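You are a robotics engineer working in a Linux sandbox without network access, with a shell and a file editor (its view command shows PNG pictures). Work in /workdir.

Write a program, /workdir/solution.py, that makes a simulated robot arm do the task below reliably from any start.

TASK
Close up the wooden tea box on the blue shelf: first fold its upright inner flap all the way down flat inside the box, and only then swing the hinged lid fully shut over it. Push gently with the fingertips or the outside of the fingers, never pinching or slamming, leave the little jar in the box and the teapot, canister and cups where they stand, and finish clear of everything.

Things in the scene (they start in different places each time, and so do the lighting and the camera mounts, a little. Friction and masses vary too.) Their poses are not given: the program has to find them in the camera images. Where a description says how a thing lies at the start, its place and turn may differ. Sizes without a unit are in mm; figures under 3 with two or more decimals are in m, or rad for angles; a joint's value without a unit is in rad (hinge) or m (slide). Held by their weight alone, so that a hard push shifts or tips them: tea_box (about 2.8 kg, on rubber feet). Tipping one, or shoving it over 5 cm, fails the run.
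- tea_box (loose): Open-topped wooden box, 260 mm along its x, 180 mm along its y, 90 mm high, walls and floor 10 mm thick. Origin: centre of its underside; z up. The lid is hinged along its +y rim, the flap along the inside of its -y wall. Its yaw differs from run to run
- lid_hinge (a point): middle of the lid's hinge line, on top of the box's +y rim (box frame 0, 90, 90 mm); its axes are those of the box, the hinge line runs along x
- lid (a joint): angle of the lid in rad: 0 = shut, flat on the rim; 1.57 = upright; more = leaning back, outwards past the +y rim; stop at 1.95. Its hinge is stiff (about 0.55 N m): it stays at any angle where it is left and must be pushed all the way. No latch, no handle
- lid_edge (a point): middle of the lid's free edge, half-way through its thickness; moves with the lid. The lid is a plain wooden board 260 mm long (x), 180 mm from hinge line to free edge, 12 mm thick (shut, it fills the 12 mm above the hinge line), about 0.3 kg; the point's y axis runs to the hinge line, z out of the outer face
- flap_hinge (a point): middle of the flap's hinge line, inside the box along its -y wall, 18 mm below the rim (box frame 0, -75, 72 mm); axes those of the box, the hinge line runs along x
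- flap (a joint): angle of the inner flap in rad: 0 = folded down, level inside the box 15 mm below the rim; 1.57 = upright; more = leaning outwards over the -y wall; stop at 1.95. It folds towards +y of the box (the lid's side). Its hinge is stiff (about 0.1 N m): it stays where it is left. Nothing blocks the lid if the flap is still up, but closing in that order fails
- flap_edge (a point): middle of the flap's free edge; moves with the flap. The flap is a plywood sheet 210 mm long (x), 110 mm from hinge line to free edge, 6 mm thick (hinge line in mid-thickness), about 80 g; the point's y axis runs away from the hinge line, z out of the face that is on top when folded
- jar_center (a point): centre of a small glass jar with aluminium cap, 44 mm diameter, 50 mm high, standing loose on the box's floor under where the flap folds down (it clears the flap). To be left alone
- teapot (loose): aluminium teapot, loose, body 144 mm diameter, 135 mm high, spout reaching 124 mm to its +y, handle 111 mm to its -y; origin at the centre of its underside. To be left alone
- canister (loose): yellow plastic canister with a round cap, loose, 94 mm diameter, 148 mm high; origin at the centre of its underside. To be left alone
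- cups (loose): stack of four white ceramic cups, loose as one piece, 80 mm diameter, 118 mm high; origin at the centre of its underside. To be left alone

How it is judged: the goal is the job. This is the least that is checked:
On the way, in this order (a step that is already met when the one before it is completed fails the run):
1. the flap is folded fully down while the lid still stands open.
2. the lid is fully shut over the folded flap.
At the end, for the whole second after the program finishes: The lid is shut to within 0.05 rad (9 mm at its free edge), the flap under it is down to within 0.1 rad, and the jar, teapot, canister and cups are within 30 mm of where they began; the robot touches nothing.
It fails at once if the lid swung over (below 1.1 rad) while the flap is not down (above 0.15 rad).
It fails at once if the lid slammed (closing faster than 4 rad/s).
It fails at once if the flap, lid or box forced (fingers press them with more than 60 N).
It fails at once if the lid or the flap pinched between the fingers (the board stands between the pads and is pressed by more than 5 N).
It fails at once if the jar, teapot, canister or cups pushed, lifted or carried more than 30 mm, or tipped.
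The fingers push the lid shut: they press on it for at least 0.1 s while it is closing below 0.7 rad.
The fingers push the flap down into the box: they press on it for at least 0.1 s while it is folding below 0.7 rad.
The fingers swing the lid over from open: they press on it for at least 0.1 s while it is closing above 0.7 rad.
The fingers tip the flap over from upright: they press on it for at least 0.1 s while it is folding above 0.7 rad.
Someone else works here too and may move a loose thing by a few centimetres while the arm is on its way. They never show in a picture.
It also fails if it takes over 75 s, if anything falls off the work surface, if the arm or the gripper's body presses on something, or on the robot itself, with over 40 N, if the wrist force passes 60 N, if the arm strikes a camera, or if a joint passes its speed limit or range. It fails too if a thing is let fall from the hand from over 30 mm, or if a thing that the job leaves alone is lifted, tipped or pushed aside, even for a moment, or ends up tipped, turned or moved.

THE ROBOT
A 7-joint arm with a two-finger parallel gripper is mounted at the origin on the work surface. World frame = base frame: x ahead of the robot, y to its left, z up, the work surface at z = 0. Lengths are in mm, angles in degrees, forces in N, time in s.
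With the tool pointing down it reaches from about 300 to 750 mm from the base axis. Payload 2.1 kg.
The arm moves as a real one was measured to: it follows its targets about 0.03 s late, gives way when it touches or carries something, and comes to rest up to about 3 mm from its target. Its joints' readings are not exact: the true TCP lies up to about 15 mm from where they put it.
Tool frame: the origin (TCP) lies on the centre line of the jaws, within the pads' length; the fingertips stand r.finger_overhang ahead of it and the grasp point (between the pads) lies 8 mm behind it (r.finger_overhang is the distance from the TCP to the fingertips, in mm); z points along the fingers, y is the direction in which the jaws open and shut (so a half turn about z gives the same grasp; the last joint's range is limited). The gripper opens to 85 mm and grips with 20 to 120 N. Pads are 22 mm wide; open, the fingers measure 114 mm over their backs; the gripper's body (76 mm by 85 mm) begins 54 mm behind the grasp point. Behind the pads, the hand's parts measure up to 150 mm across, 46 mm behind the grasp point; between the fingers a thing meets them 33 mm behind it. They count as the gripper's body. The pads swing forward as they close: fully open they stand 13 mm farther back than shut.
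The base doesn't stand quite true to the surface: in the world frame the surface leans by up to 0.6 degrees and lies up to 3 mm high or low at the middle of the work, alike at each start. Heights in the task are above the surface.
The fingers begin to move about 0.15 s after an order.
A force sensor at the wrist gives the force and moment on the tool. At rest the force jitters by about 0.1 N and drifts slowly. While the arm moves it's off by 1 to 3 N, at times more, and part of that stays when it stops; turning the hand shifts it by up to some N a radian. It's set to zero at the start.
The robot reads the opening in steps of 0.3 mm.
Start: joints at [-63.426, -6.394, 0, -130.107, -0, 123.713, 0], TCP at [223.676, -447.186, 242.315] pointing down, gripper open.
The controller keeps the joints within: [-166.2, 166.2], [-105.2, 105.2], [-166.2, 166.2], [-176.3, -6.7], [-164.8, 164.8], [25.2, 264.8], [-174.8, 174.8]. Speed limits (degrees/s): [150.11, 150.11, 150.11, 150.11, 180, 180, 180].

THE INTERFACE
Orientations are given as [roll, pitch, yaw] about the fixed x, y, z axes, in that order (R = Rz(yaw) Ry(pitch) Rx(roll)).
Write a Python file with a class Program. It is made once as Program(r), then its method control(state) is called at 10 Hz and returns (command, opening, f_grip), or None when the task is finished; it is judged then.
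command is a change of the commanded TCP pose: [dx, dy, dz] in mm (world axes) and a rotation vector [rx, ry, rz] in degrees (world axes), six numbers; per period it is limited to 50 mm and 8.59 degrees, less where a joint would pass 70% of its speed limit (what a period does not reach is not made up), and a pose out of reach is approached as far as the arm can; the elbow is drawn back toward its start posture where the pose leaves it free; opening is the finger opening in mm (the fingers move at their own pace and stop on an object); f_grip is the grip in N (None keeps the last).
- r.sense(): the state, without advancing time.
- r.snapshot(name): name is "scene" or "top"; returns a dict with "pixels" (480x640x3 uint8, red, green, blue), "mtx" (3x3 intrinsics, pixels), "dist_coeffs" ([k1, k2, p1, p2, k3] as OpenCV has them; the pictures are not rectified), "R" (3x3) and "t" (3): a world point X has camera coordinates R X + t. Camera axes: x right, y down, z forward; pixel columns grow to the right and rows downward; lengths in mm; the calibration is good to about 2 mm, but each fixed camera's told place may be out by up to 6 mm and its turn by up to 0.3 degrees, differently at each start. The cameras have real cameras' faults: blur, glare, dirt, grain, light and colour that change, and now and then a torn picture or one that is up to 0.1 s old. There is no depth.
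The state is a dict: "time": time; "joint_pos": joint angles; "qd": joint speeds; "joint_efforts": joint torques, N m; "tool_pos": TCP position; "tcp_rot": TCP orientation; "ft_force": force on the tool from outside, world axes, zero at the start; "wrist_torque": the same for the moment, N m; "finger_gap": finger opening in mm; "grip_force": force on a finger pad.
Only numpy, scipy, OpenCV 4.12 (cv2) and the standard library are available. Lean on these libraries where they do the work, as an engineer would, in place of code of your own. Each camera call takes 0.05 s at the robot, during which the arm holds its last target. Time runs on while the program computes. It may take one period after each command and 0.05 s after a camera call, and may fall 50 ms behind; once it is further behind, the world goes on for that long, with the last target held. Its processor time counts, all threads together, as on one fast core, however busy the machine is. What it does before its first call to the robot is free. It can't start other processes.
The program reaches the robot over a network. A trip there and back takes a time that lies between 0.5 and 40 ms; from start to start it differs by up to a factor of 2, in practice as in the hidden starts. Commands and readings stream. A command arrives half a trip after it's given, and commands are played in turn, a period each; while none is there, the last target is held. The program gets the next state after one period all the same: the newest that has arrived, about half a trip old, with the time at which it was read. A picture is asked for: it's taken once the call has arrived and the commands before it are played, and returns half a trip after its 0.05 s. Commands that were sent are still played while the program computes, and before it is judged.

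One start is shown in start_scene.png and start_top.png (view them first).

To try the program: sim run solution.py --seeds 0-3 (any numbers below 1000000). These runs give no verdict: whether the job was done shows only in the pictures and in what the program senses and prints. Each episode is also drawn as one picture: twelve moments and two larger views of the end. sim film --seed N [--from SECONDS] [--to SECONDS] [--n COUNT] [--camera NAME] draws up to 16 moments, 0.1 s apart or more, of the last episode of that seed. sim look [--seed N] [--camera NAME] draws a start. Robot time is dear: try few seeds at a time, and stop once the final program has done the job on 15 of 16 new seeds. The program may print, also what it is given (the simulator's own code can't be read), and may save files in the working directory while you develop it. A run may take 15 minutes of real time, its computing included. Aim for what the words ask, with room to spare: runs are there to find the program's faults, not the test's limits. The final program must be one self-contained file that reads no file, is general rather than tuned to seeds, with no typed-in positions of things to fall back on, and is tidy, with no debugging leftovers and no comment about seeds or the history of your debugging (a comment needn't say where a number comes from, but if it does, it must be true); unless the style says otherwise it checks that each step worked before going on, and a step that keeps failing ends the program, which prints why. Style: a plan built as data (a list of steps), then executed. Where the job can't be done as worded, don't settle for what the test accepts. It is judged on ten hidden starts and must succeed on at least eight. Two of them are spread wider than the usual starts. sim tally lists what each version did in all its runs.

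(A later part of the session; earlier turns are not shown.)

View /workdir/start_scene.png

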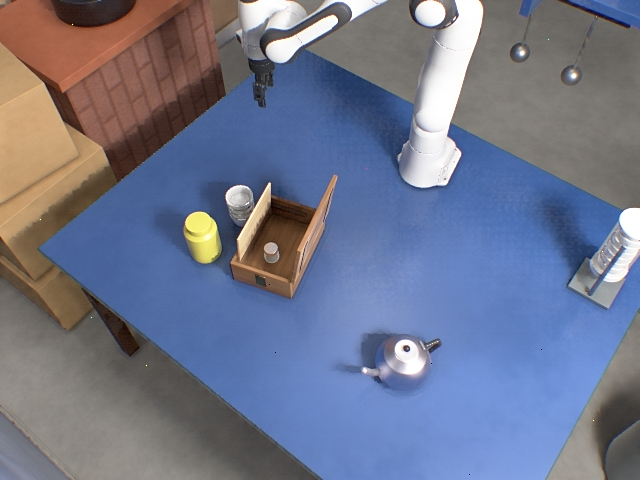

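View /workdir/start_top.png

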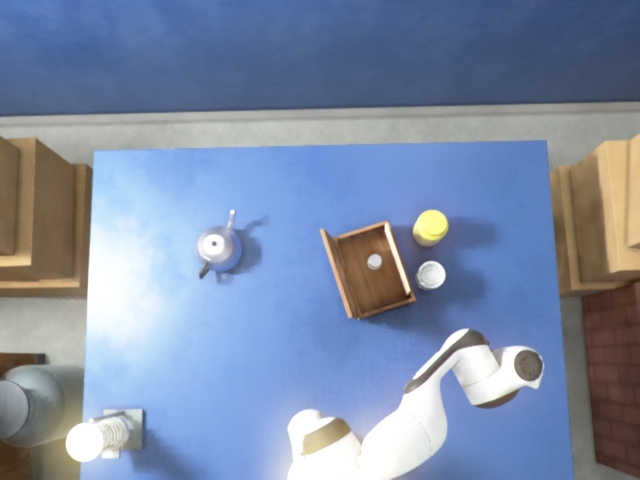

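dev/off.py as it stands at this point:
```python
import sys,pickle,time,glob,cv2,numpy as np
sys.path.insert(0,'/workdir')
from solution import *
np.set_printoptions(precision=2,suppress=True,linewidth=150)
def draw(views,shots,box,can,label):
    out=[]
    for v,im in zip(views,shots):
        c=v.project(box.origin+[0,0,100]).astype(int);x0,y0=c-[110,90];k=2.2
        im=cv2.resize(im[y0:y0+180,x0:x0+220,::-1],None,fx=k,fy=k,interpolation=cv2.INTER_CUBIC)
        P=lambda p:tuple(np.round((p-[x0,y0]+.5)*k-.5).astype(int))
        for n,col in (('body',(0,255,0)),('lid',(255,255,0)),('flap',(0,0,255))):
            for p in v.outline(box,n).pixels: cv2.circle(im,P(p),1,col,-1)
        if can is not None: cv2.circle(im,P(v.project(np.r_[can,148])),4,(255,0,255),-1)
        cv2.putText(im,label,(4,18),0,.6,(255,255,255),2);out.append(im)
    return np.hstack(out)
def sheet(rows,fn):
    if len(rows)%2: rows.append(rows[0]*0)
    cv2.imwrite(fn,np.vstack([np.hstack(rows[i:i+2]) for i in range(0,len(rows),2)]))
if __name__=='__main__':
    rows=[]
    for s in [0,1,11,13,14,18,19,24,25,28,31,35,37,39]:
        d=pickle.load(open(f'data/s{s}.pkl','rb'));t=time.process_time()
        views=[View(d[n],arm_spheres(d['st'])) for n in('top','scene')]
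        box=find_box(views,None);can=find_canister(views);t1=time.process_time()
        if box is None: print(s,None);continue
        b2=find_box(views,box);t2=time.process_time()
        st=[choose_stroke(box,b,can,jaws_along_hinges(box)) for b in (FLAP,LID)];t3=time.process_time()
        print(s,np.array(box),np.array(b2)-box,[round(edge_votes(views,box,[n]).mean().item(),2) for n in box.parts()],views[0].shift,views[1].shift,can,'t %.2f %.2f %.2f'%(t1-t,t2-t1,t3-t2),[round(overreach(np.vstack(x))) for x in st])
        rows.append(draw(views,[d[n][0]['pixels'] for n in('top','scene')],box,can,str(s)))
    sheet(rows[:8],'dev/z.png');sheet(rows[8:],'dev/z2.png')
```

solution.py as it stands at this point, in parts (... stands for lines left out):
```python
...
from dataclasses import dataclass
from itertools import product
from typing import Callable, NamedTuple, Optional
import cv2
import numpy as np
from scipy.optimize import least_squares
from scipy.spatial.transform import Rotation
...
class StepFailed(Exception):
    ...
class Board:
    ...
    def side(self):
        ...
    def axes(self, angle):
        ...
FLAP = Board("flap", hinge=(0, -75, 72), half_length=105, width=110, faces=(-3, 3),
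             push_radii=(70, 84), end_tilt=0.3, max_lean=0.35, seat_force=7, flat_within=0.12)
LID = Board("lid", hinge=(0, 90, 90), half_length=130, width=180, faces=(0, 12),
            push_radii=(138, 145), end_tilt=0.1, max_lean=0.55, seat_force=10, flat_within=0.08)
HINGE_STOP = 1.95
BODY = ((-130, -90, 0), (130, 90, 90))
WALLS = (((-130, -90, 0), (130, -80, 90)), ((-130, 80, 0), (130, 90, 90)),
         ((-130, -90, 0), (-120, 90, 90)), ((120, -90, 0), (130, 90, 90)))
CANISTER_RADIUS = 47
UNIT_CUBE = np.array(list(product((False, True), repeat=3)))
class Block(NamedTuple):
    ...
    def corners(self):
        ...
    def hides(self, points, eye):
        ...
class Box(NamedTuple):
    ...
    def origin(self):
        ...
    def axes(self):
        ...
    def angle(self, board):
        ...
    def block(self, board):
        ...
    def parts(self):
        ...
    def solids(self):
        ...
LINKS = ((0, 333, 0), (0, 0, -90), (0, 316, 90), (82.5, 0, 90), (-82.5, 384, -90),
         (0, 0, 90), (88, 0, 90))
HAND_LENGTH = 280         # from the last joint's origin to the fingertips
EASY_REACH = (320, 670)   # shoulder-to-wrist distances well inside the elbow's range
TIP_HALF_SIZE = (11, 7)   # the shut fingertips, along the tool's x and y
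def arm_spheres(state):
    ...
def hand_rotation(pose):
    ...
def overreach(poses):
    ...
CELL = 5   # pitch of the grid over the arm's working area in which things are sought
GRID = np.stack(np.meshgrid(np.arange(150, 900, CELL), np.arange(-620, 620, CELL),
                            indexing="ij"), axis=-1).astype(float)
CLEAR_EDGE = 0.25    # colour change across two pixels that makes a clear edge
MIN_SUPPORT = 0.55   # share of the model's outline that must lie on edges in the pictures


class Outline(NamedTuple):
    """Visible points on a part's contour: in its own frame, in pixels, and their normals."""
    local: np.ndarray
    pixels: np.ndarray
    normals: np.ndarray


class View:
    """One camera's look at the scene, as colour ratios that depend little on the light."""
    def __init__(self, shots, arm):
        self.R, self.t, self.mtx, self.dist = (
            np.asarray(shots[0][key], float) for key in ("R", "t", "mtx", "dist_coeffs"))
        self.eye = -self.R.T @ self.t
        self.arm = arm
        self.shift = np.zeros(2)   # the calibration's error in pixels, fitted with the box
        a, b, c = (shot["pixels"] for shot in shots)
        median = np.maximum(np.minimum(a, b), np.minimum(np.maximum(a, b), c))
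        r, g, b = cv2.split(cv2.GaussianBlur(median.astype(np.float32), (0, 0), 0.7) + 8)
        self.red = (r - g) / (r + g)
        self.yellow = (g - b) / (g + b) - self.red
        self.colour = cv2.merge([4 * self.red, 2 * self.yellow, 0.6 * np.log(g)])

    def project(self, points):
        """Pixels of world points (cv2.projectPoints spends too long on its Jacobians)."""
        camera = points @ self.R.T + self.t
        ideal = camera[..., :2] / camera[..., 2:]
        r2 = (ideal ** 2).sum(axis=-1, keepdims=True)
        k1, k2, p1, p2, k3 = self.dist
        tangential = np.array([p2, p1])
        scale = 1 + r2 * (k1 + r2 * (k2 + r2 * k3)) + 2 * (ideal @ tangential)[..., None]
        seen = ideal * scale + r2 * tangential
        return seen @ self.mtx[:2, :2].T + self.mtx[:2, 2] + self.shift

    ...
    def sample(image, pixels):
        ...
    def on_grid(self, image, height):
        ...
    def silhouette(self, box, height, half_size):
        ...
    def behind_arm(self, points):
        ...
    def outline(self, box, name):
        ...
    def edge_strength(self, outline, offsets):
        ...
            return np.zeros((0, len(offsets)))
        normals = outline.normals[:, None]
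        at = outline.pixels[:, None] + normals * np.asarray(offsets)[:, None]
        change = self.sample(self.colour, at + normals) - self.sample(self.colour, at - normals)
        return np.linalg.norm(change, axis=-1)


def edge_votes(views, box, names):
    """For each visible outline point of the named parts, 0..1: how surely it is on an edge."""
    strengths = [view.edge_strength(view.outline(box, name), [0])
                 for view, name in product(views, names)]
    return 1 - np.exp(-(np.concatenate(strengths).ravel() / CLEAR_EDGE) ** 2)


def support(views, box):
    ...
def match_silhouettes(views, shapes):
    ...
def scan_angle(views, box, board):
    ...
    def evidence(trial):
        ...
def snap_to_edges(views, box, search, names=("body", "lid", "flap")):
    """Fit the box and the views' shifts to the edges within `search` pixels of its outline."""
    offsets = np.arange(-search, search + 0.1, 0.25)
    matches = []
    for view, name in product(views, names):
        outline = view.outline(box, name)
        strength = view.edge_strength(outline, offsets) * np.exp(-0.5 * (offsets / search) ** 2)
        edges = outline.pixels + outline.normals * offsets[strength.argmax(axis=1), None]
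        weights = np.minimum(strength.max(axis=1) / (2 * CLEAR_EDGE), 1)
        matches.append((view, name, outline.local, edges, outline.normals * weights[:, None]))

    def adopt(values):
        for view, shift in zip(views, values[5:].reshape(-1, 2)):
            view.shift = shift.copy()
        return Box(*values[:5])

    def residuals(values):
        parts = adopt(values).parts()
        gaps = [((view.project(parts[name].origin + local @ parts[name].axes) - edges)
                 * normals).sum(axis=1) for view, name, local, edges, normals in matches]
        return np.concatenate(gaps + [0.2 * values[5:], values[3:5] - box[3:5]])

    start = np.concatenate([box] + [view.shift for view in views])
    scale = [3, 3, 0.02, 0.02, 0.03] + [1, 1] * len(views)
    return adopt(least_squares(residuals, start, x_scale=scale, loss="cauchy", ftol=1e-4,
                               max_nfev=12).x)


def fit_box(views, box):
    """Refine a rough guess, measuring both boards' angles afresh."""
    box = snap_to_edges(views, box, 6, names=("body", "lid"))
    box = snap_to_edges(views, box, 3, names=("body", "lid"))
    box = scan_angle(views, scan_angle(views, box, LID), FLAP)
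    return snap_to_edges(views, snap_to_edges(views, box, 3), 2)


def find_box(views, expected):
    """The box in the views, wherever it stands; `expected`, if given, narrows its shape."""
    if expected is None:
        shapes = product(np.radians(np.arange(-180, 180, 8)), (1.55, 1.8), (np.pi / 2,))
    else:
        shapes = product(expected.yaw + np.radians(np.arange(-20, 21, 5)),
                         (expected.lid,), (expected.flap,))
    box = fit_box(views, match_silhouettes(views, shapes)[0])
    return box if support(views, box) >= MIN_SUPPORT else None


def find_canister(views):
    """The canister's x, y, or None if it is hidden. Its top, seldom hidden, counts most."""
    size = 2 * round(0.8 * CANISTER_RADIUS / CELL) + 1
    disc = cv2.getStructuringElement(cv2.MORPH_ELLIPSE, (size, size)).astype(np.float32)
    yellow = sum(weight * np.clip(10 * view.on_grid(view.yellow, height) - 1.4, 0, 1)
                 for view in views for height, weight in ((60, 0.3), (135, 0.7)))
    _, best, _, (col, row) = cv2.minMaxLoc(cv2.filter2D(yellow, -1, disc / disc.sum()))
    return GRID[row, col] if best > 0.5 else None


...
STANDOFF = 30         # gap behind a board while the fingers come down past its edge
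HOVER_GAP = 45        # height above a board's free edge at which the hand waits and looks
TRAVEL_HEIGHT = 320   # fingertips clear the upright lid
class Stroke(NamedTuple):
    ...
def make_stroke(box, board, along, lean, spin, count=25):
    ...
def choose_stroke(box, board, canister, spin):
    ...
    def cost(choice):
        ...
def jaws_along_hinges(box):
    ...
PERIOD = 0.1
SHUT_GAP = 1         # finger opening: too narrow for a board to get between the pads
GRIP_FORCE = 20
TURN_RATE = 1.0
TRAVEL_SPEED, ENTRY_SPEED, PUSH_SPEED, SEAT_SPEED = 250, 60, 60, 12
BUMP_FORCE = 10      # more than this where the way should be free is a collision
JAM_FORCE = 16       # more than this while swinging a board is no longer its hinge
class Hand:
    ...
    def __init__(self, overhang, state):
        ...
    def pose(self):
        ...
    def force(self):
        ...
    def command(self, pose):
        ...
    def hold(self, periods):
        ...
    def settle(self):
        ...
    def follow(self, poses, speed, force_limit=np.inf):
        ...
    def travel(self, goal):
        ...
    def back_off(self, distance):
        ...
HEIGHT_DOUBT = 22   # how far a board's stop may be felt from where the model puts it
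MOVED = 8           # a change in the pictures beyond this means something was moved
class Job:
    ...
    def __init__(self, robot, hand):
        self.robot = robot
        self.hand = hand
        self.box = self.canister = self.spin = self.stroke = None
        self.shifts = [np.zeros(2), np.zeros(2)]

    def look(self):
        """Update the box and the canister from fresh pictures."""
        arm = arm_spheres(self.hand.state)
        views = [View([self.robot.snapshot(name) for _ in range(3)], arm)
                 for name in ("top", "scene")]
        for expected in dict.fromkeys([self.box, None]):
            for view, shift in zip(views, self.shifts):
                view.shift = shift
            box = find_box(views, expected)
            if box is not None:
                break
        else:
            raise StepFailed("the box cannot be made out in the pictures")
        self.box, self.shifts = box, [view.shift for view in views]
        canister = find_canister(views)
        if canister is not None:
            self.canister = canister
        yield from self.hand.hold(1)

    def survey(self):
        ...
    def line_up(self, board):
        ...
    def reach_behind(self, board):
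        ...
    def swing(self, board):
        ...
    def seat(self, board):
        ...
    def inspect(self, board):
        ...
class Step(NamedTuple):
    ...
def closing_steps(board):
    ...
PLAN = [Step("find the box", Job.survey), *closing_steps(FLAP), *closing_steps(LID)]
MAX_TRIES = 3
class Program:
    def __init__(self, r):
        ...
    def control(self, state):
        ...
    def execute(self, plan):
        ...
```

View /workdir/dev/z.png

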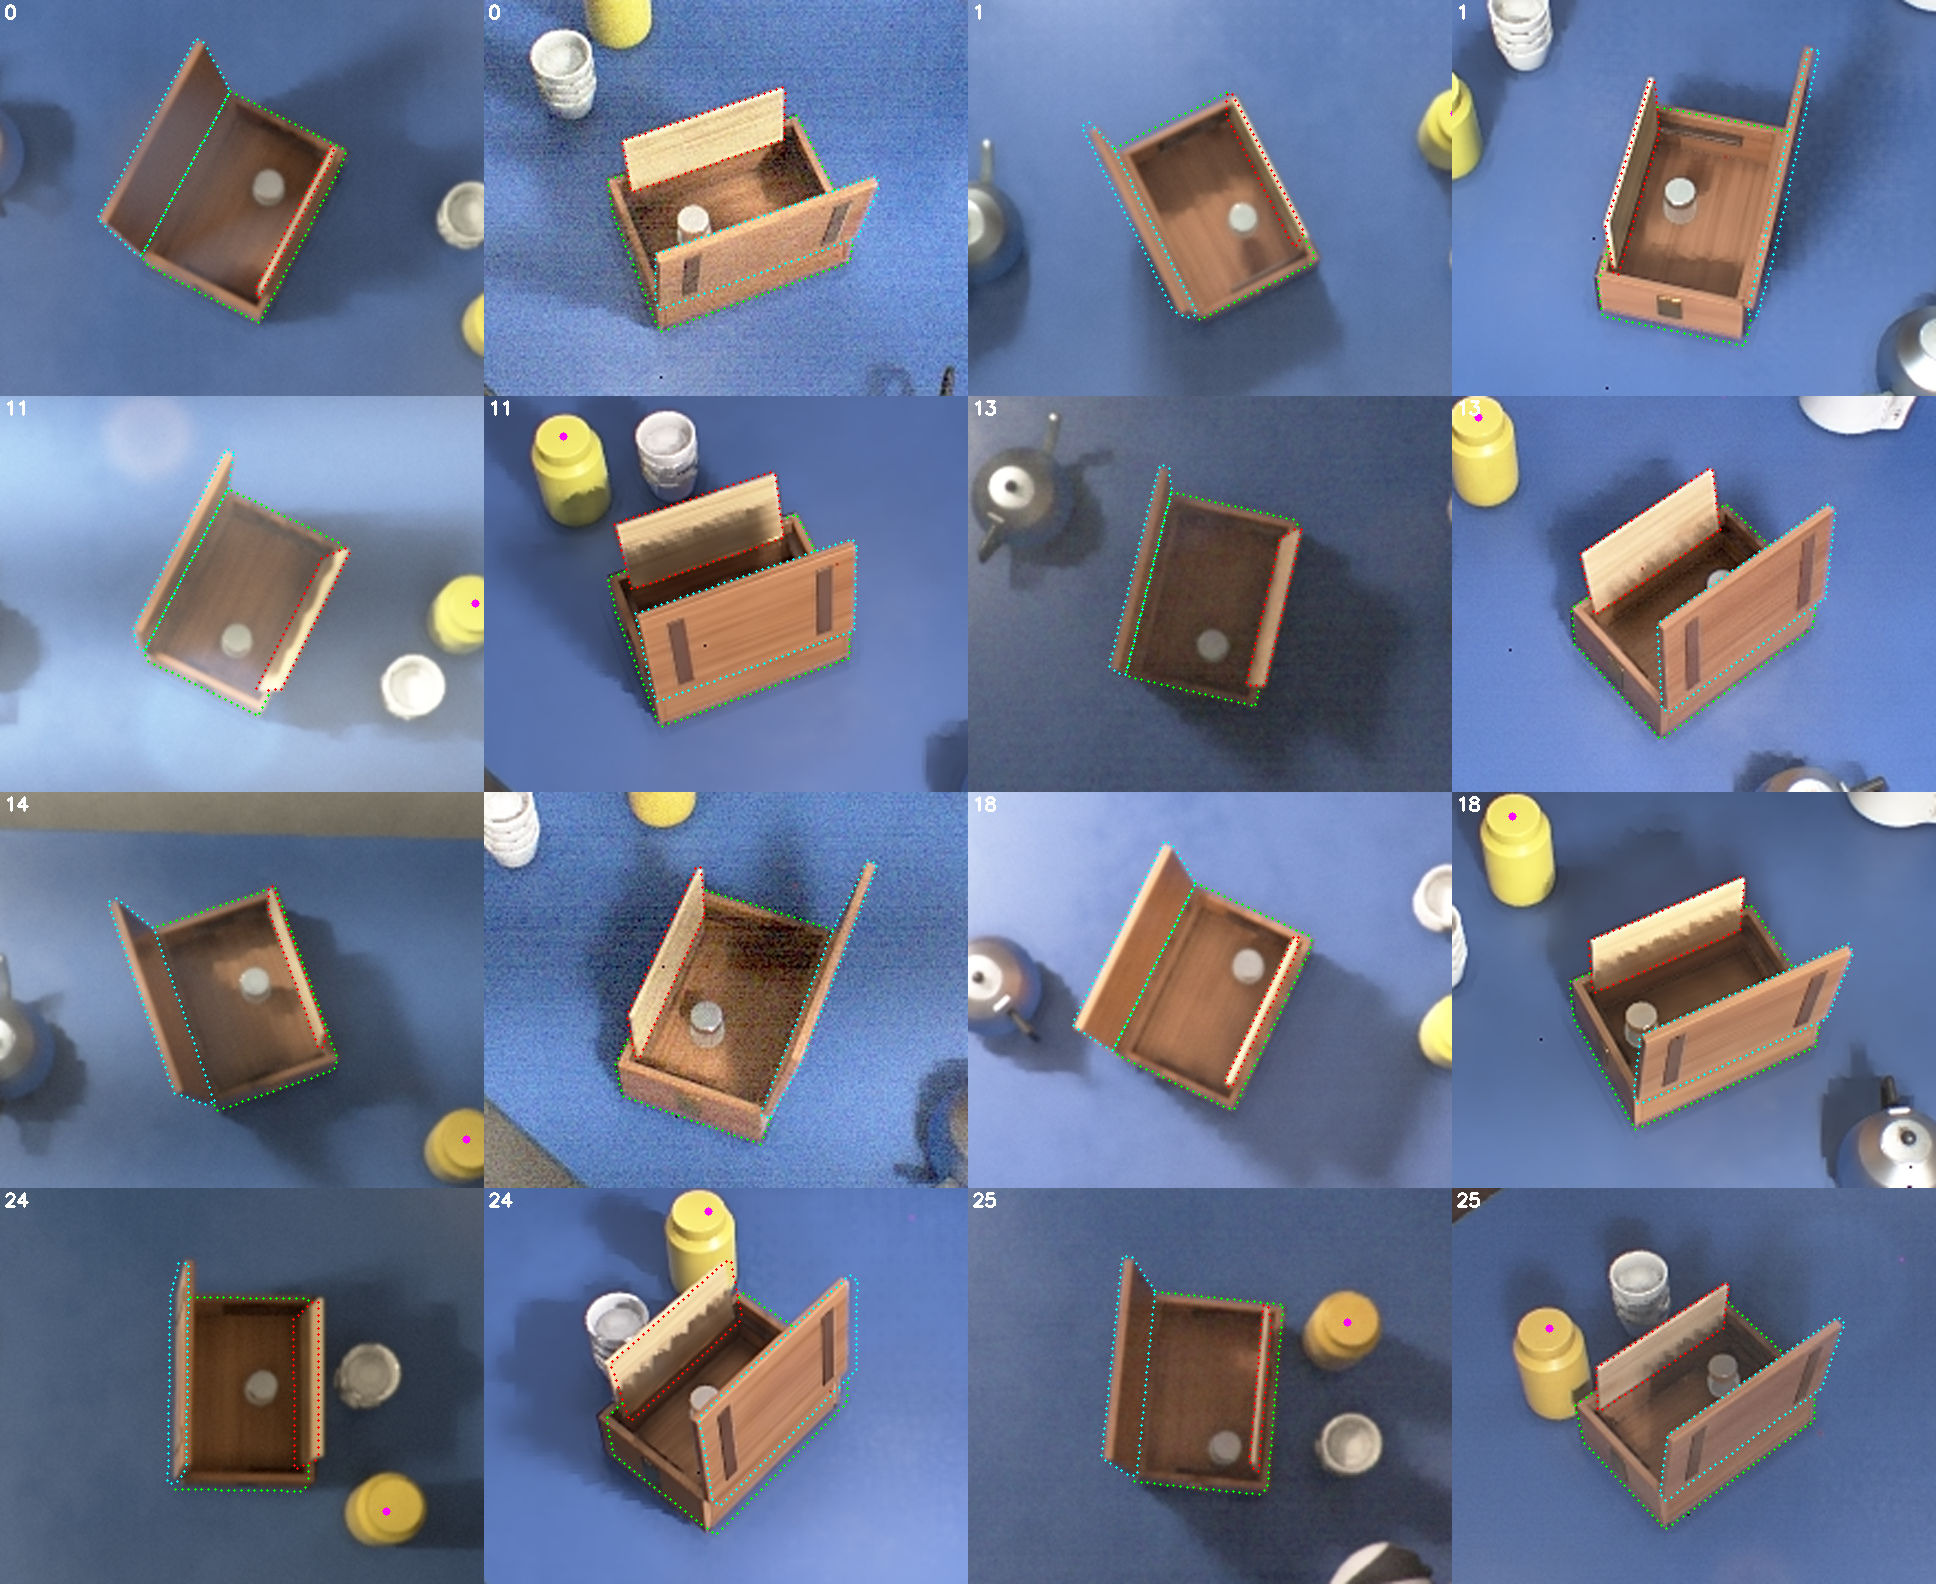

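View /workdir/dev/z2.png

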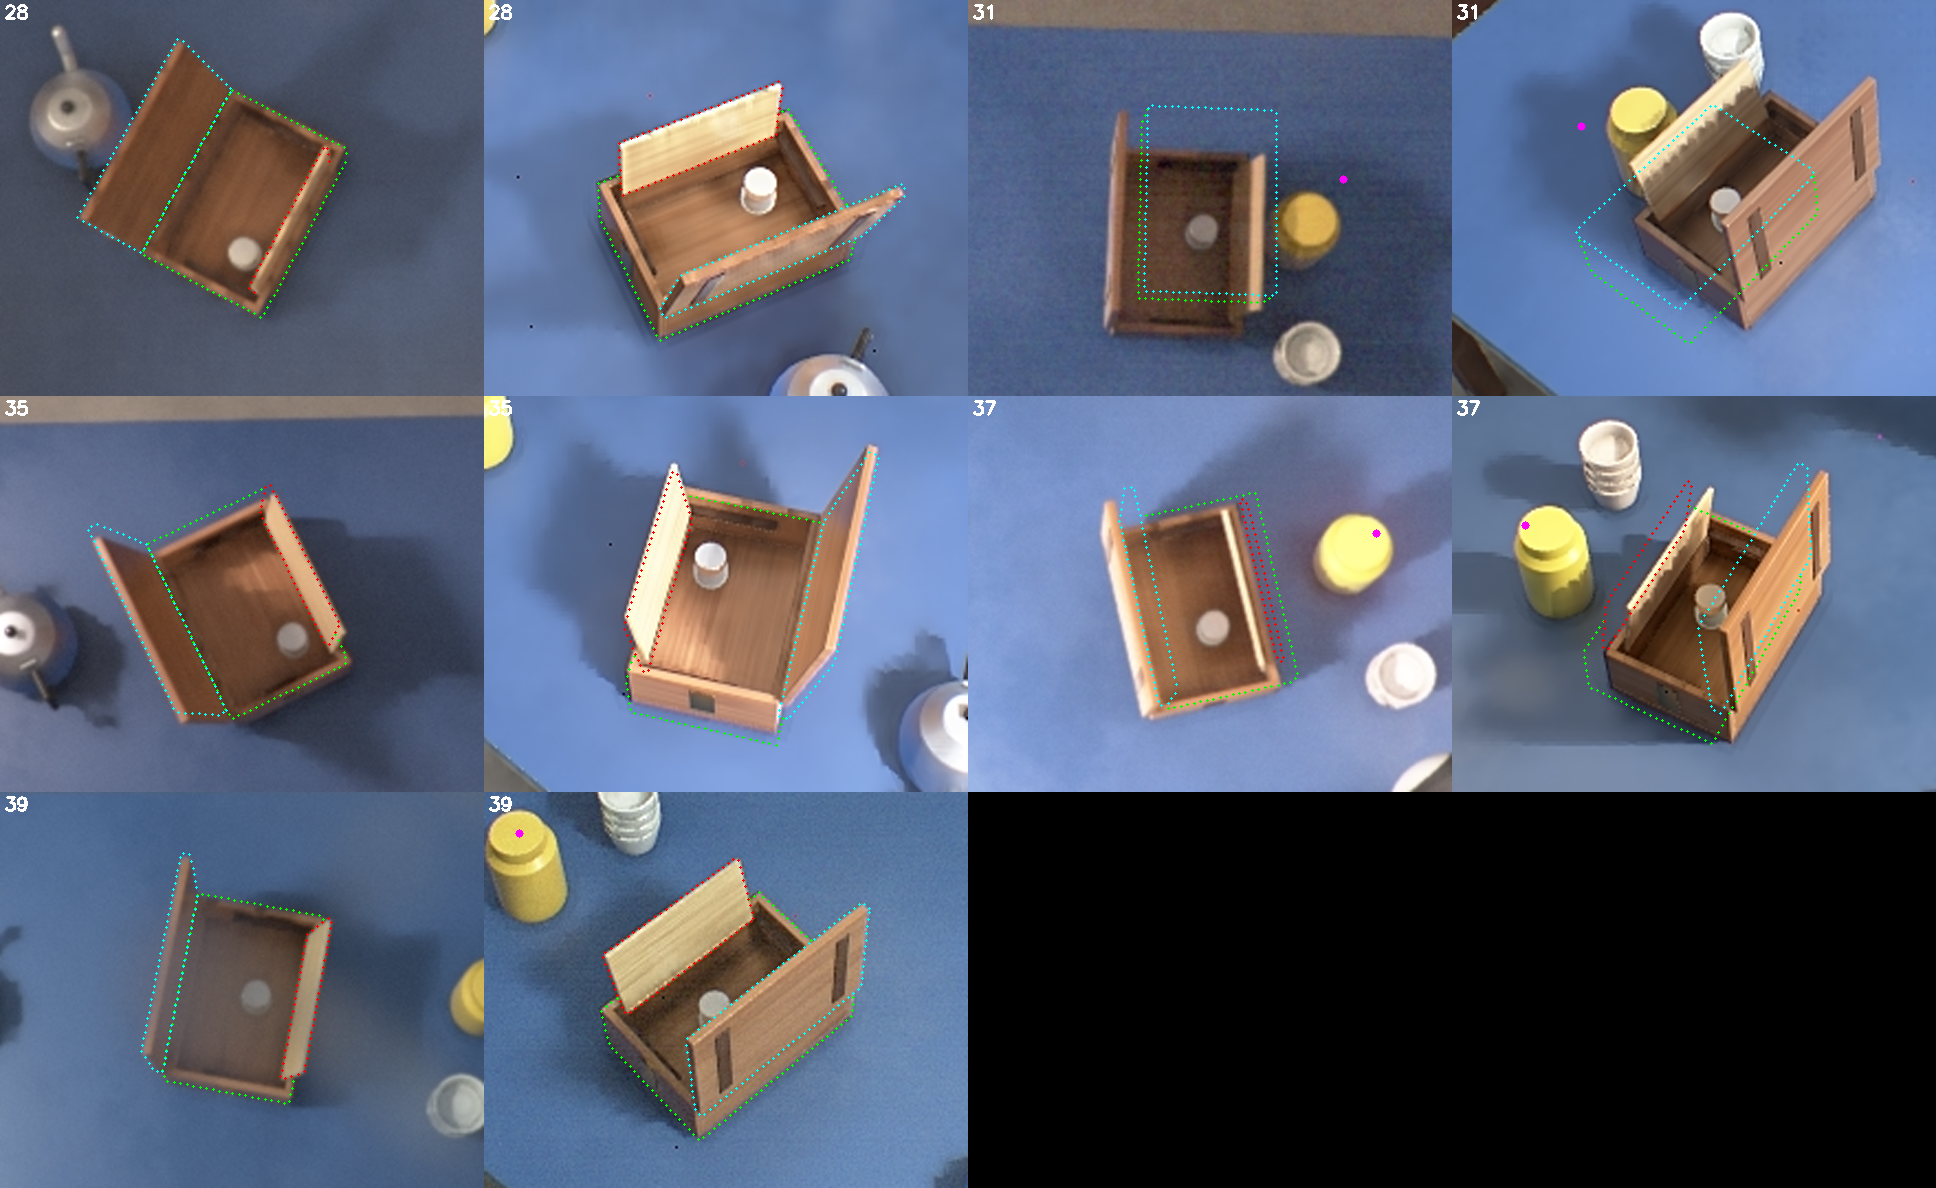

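```bash
cd /workdir; python3 - <<'E'
s=open('solution.py').read()
def rep(a,b):
    global s
    assert s.count(a)==1,a
    s=s.replace(a,b)
rep('''        self.shift = np.zeros(2)   # the calibration's error in pixels, fitted with the box
''','''        self.shift = np.zeros(3)   # how far this camera's calibration error displaces things
''')
rep("camera = points @ self.R.T + self.t","camera = (points + self.shift) @ self.R.T + self.t")
rep(" + self.mtx[:2, 2] + self.shift"," + self.mtx[:2, 2]")
rep('''def edge_votes(''','''def share_disagreement(views, disagreement):
    """The two cameras place things a little apart (x, y); take the truth to lie midway."""
    for view, share in zip(views, (0.5, -0.5)):
        view.shift = share * np.append(disagreement, 0)


def edge_votes(''')
rep('''    def adopt(values):
        for view, shift in zip(views, values[5:].reshape(-1, 2)):
            view.shift = shift.copy()
        return Box(*values[:5])
''','''    def adopt(values):
        share_disagreement(views, values[5:])
        return Box(*values[:5])
''')
rep("[0.2 * values[5:], values[3:5] - box[3:5]]","[0.1 * (values - start) / scale]")
rep('''np.concatenate([box] + [view.shift for view in views])''','''np.r_[box, 2 * views[0].shift[:2]]''')
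rep("[3, 3, 0.02, 0.02, 0.03] + [1, 1] * len(views)","np.array([3, 3, 0.02, 0.02, 0.03, 6, 6])")
a=s.index("def find_box");b=s.index("def find_canister")
s=s[:a]+'''def find_box(views, expected, disagreement):
    """The box, wherever it stands, and the cameras' disagreement; None if no fit is good.

    `expected`, if given, narrows the yaws and board angles from which the search starts.
    """
    if expected is None:
        shapes = product(np.radians(np.arange(-180, 180, 8)), (1.55, 1.8), (np.pi / 2,))
    else:
        shapes = product(expected.yaw + np.radians(np.arange(-20, 21, 5)),
                         (expected.lid,), (expected.flap,))
    guesses = []
    for guess in match_silhouettes(views, shapes):
        if all(np.cos(guess.yaw - other.yaw) < np.cos(0.25) for other in guesses):
            guesses.append(guess)
    fits = []
    for guess in guesses[:4 if expected is None else 1]:
        share_disagreement(views, disagreement)
        box = fit_box(views, guess)
        fits.append((support(views, box), box, tuple(2 * views[0].shift[:2])))
    quality, box, disagreement = max(fits)
    if quality < MIN_SUPPORT or np.hypot(*disagreement) > MAX_DISAGREEMENT:
        return None
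    share_disagreement(views, disagreement)
    return box, disagreement


'''+s[b:]
rep('''

class Outline(''','''MAX_DISAGREEMENT = 45


class Outline(''')
rep("self.shifts = [np.zeros(2), np.zeros(2)]","self.disagreement = (0, 0)")
rep('''            for view, shift in zip(views, self.shifts):
                view.shift = shift
            box = find_box(views, expected)
            if box is not None:
''','''            found = find_box(views, expected, self.disagreement)
            if found:
''')
rep("self.box, self.shifts = box, [view.shift for view in views]","self.box, self.disagreement = found")
open('solution.py','w').write(s)
s=open('dev/off.py').read()
rep("box=find_box(views,None);","box=find_box(views,None,(0,0));")
rep("b2=find_box(views,box);","box,dis=box;b2,dis=find_box(views,box,dis);")
rep("views[0].shift,views[1].shift","np.array(dis)")
rep("    rows=[]\n","""    rows=[]
    import solution
    _s=solution.support
    def sp(v,b):
        q=_s(v,b);print('(%.2f y%.2f)'%(q,b.yaw),end=' ');return q
    solution.support=sp
""")
open('dev/off.py','w').write(s)
E
OMP_NUM_THREADS=1 OPENBLAS_NUM_THREADS=1 python3 dev/off.py
```

View /workdir/dev/z2.png

```text
(0.74 y-0.48) (0.45 y-0.57) (0.37 y-0.34) (0.39 y1.08) (0.74 y-0.48) 0 [597.19  -8.11  -0.48   1.76   1.59] [ 0.01 -0.    0.   -0.    0.  ] [0.79, 0.56, 0.9] [14.91 -0.37] [ 435. -355.] t 0.67 0.14 0.03 [0, 0]
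(0.77 y0.45) (0.53 y-2.69) (0.60 y0.41) (0.48 y-2.60) (0.76 y0.45) 1 [562.12   9.24   0.45   1.65   1.61] [ 0.81 -1.82  0.    0.01 -0.02] [0.96, 0.66, 0.74] [-10.33   6.18] [ 665. -325.] t 0.69 0.14 0.03 [0, 0]
(0.65 y-0.47) (0.41 y-0.41) (0.31 y-0.68) (0.41 y2.68) (0.65 y-0.47) 11 [604.98 -87.26  -0.47   1.55   1.81] [0.   0.03 0.   0.   0.  ] [0.69, 0.57, 0.72] [-4.72  3.68] [ 580. -395.] t 0.70 0.14 0.03 [0, 0]
(0.72 y-0.24) (0.42 y-0.34) (0.59 y2.90) (0.34 y-0.07) (0.72 y-0.24) 13 [477.95  63.66  -0.24   1.51   1.77] [0.01 0.28 0.   0.   0.  ] [0.75, 0.55, 0.9] [7.02 0.69] [ 450. -320.] t 0.68 0.13 0.03 [0, 0]
(0.81 y0.36) (0.51 y-2.76) (0.39 y0.21) (0.36 y0.54) (0.81 y0.36) 14 [686.06  26.87   0.36   1.76   1.57] [-0.06  0.02 -0.   -0.   -0.01] [0.91, 0.71, 0.83] [-5.29 -3.55] [ 480. -275.] t 0.67 0.13 0.03 [0, 0]
(0.72 y-0.42) (0.42 y-0.33) (0.30 y-0.74) (0.39 y2.73) (0.72 y-0.42) 18 [514.18  35.82  -0.42   1.7    1.56] [-0.09 -0.08  0.    0.   -0.  ] [0.79, 0.54, 0.86] [-3.93 -4.23] [ 475. -300.] t 0.64 0.13 0.03 [0, 0]
(0.52 y-0.43) (0.70 y-0.43) (0.28 y-0.65) (0.23 y-1.45) (0.72 y-0.44) 19 [532.86 164.12  -0.43  -0.02   1.5 ] [-0.54  0.44 -0.01 -0.01 -0.01] [0.85, 0.55, 0.89] [5.19 4.42] [ 660. -320.] t 0.64 0.13 0.04 [0, 0]
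(0.78 y0.01) (0.70 y-3.12) (0.65 y-0.02) (0.43 y3.14) (0.78 y0.01) 24 [ 586.31 -128.84    0.01    1.54    1.7 ] [ 0.03 -0.06 -0.   -0.   -0.  ] [0.95, 0.69, 0.75] [-6.92  9.41] [ 420. -320.] t 0.69 0.14 0.03 [0, 0]
(0.73 y-0.13) (0.72 y-0.13) (0.44 y-3.27) (0.29 y0.09) (0.73 y-0.13) 25 [ 536.88 -200.52   -0.13    1.78    1.4 ] [-0.04 -0.12 -0.    0.   -0.  ] [0.88, 0.56, 0.77] [-0.34  1.1 ] [ 620. -385.] t 0.67 0.14 0.04 [0, 0]
(0.70 y-0.47) (0.51 y-0.41) (0.28 y-0.73) (0.19 y-0.98) (0.70 y-0.47) 28 [533.99 164.81  -0.47   1.83   1.59] [-0.05 -0.03 -0.    0.   -0.  ] [0.76, 0.58, 0.78] [-3.24 -1.94] [ 485. -325.] t 0.68 0.14 0.03 [0, 4]
(0.65 y-3.16) (0.73 y-0.03) (0.33 y-1.59) (0.31 y1.51) (0.73 y-0.02) 31 [ 614.   -173.85   -0.03    1.56    1.81] [-0.05 -0.    0.    0.   -0.  ] [0.89, 0.64, 0.69] [12.34  5.56] [ 635. -345.] t 0.68 0.13 0.03 [0, 0]
(0.64 y0.44) (0.59 y0.40) (0.44 y-2.69) (0.36 y-1.14) (0.72 y0.44) 35 [649.04  80.19   0.44   1.82   1.71] [-1.03  1.88  0.    0.01  0.  ] [0.73, 0.47, 0.74] [1.41 5.46] [ 645. -350.] t 0.67 0.14 0.03 [0, 0]
(0.81 y0.20) (0.37 y0.51) (0.47 y0.06) (0.73 y-2.94) (0.81 y0.20) 37 [ 533.03 -103.74    0.2     1.52    1.46] [ 0.08 -1.31 -0.    0.01 -0.04] [0.91, 0.66, 0.89] [-0.79 -3.59] [ 605. -325.] t 0.66 0.14 0.03 [0, 0]
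(0.70 y-0.19) (0.29 y-0.41) (0.31 y-0.08) (0.32 y-3.19) (0.70 y-0.19) 39 [620.14  -9.37  -0.19   1.59   1.79] [-0.03 -0.02  0.   -0.   -0.  ] [0.74, 0.51, 0.88] [-4.55 -7.7 ] [ 615. -350.] t 0.65 0.13 0.03 [0, 0]
```

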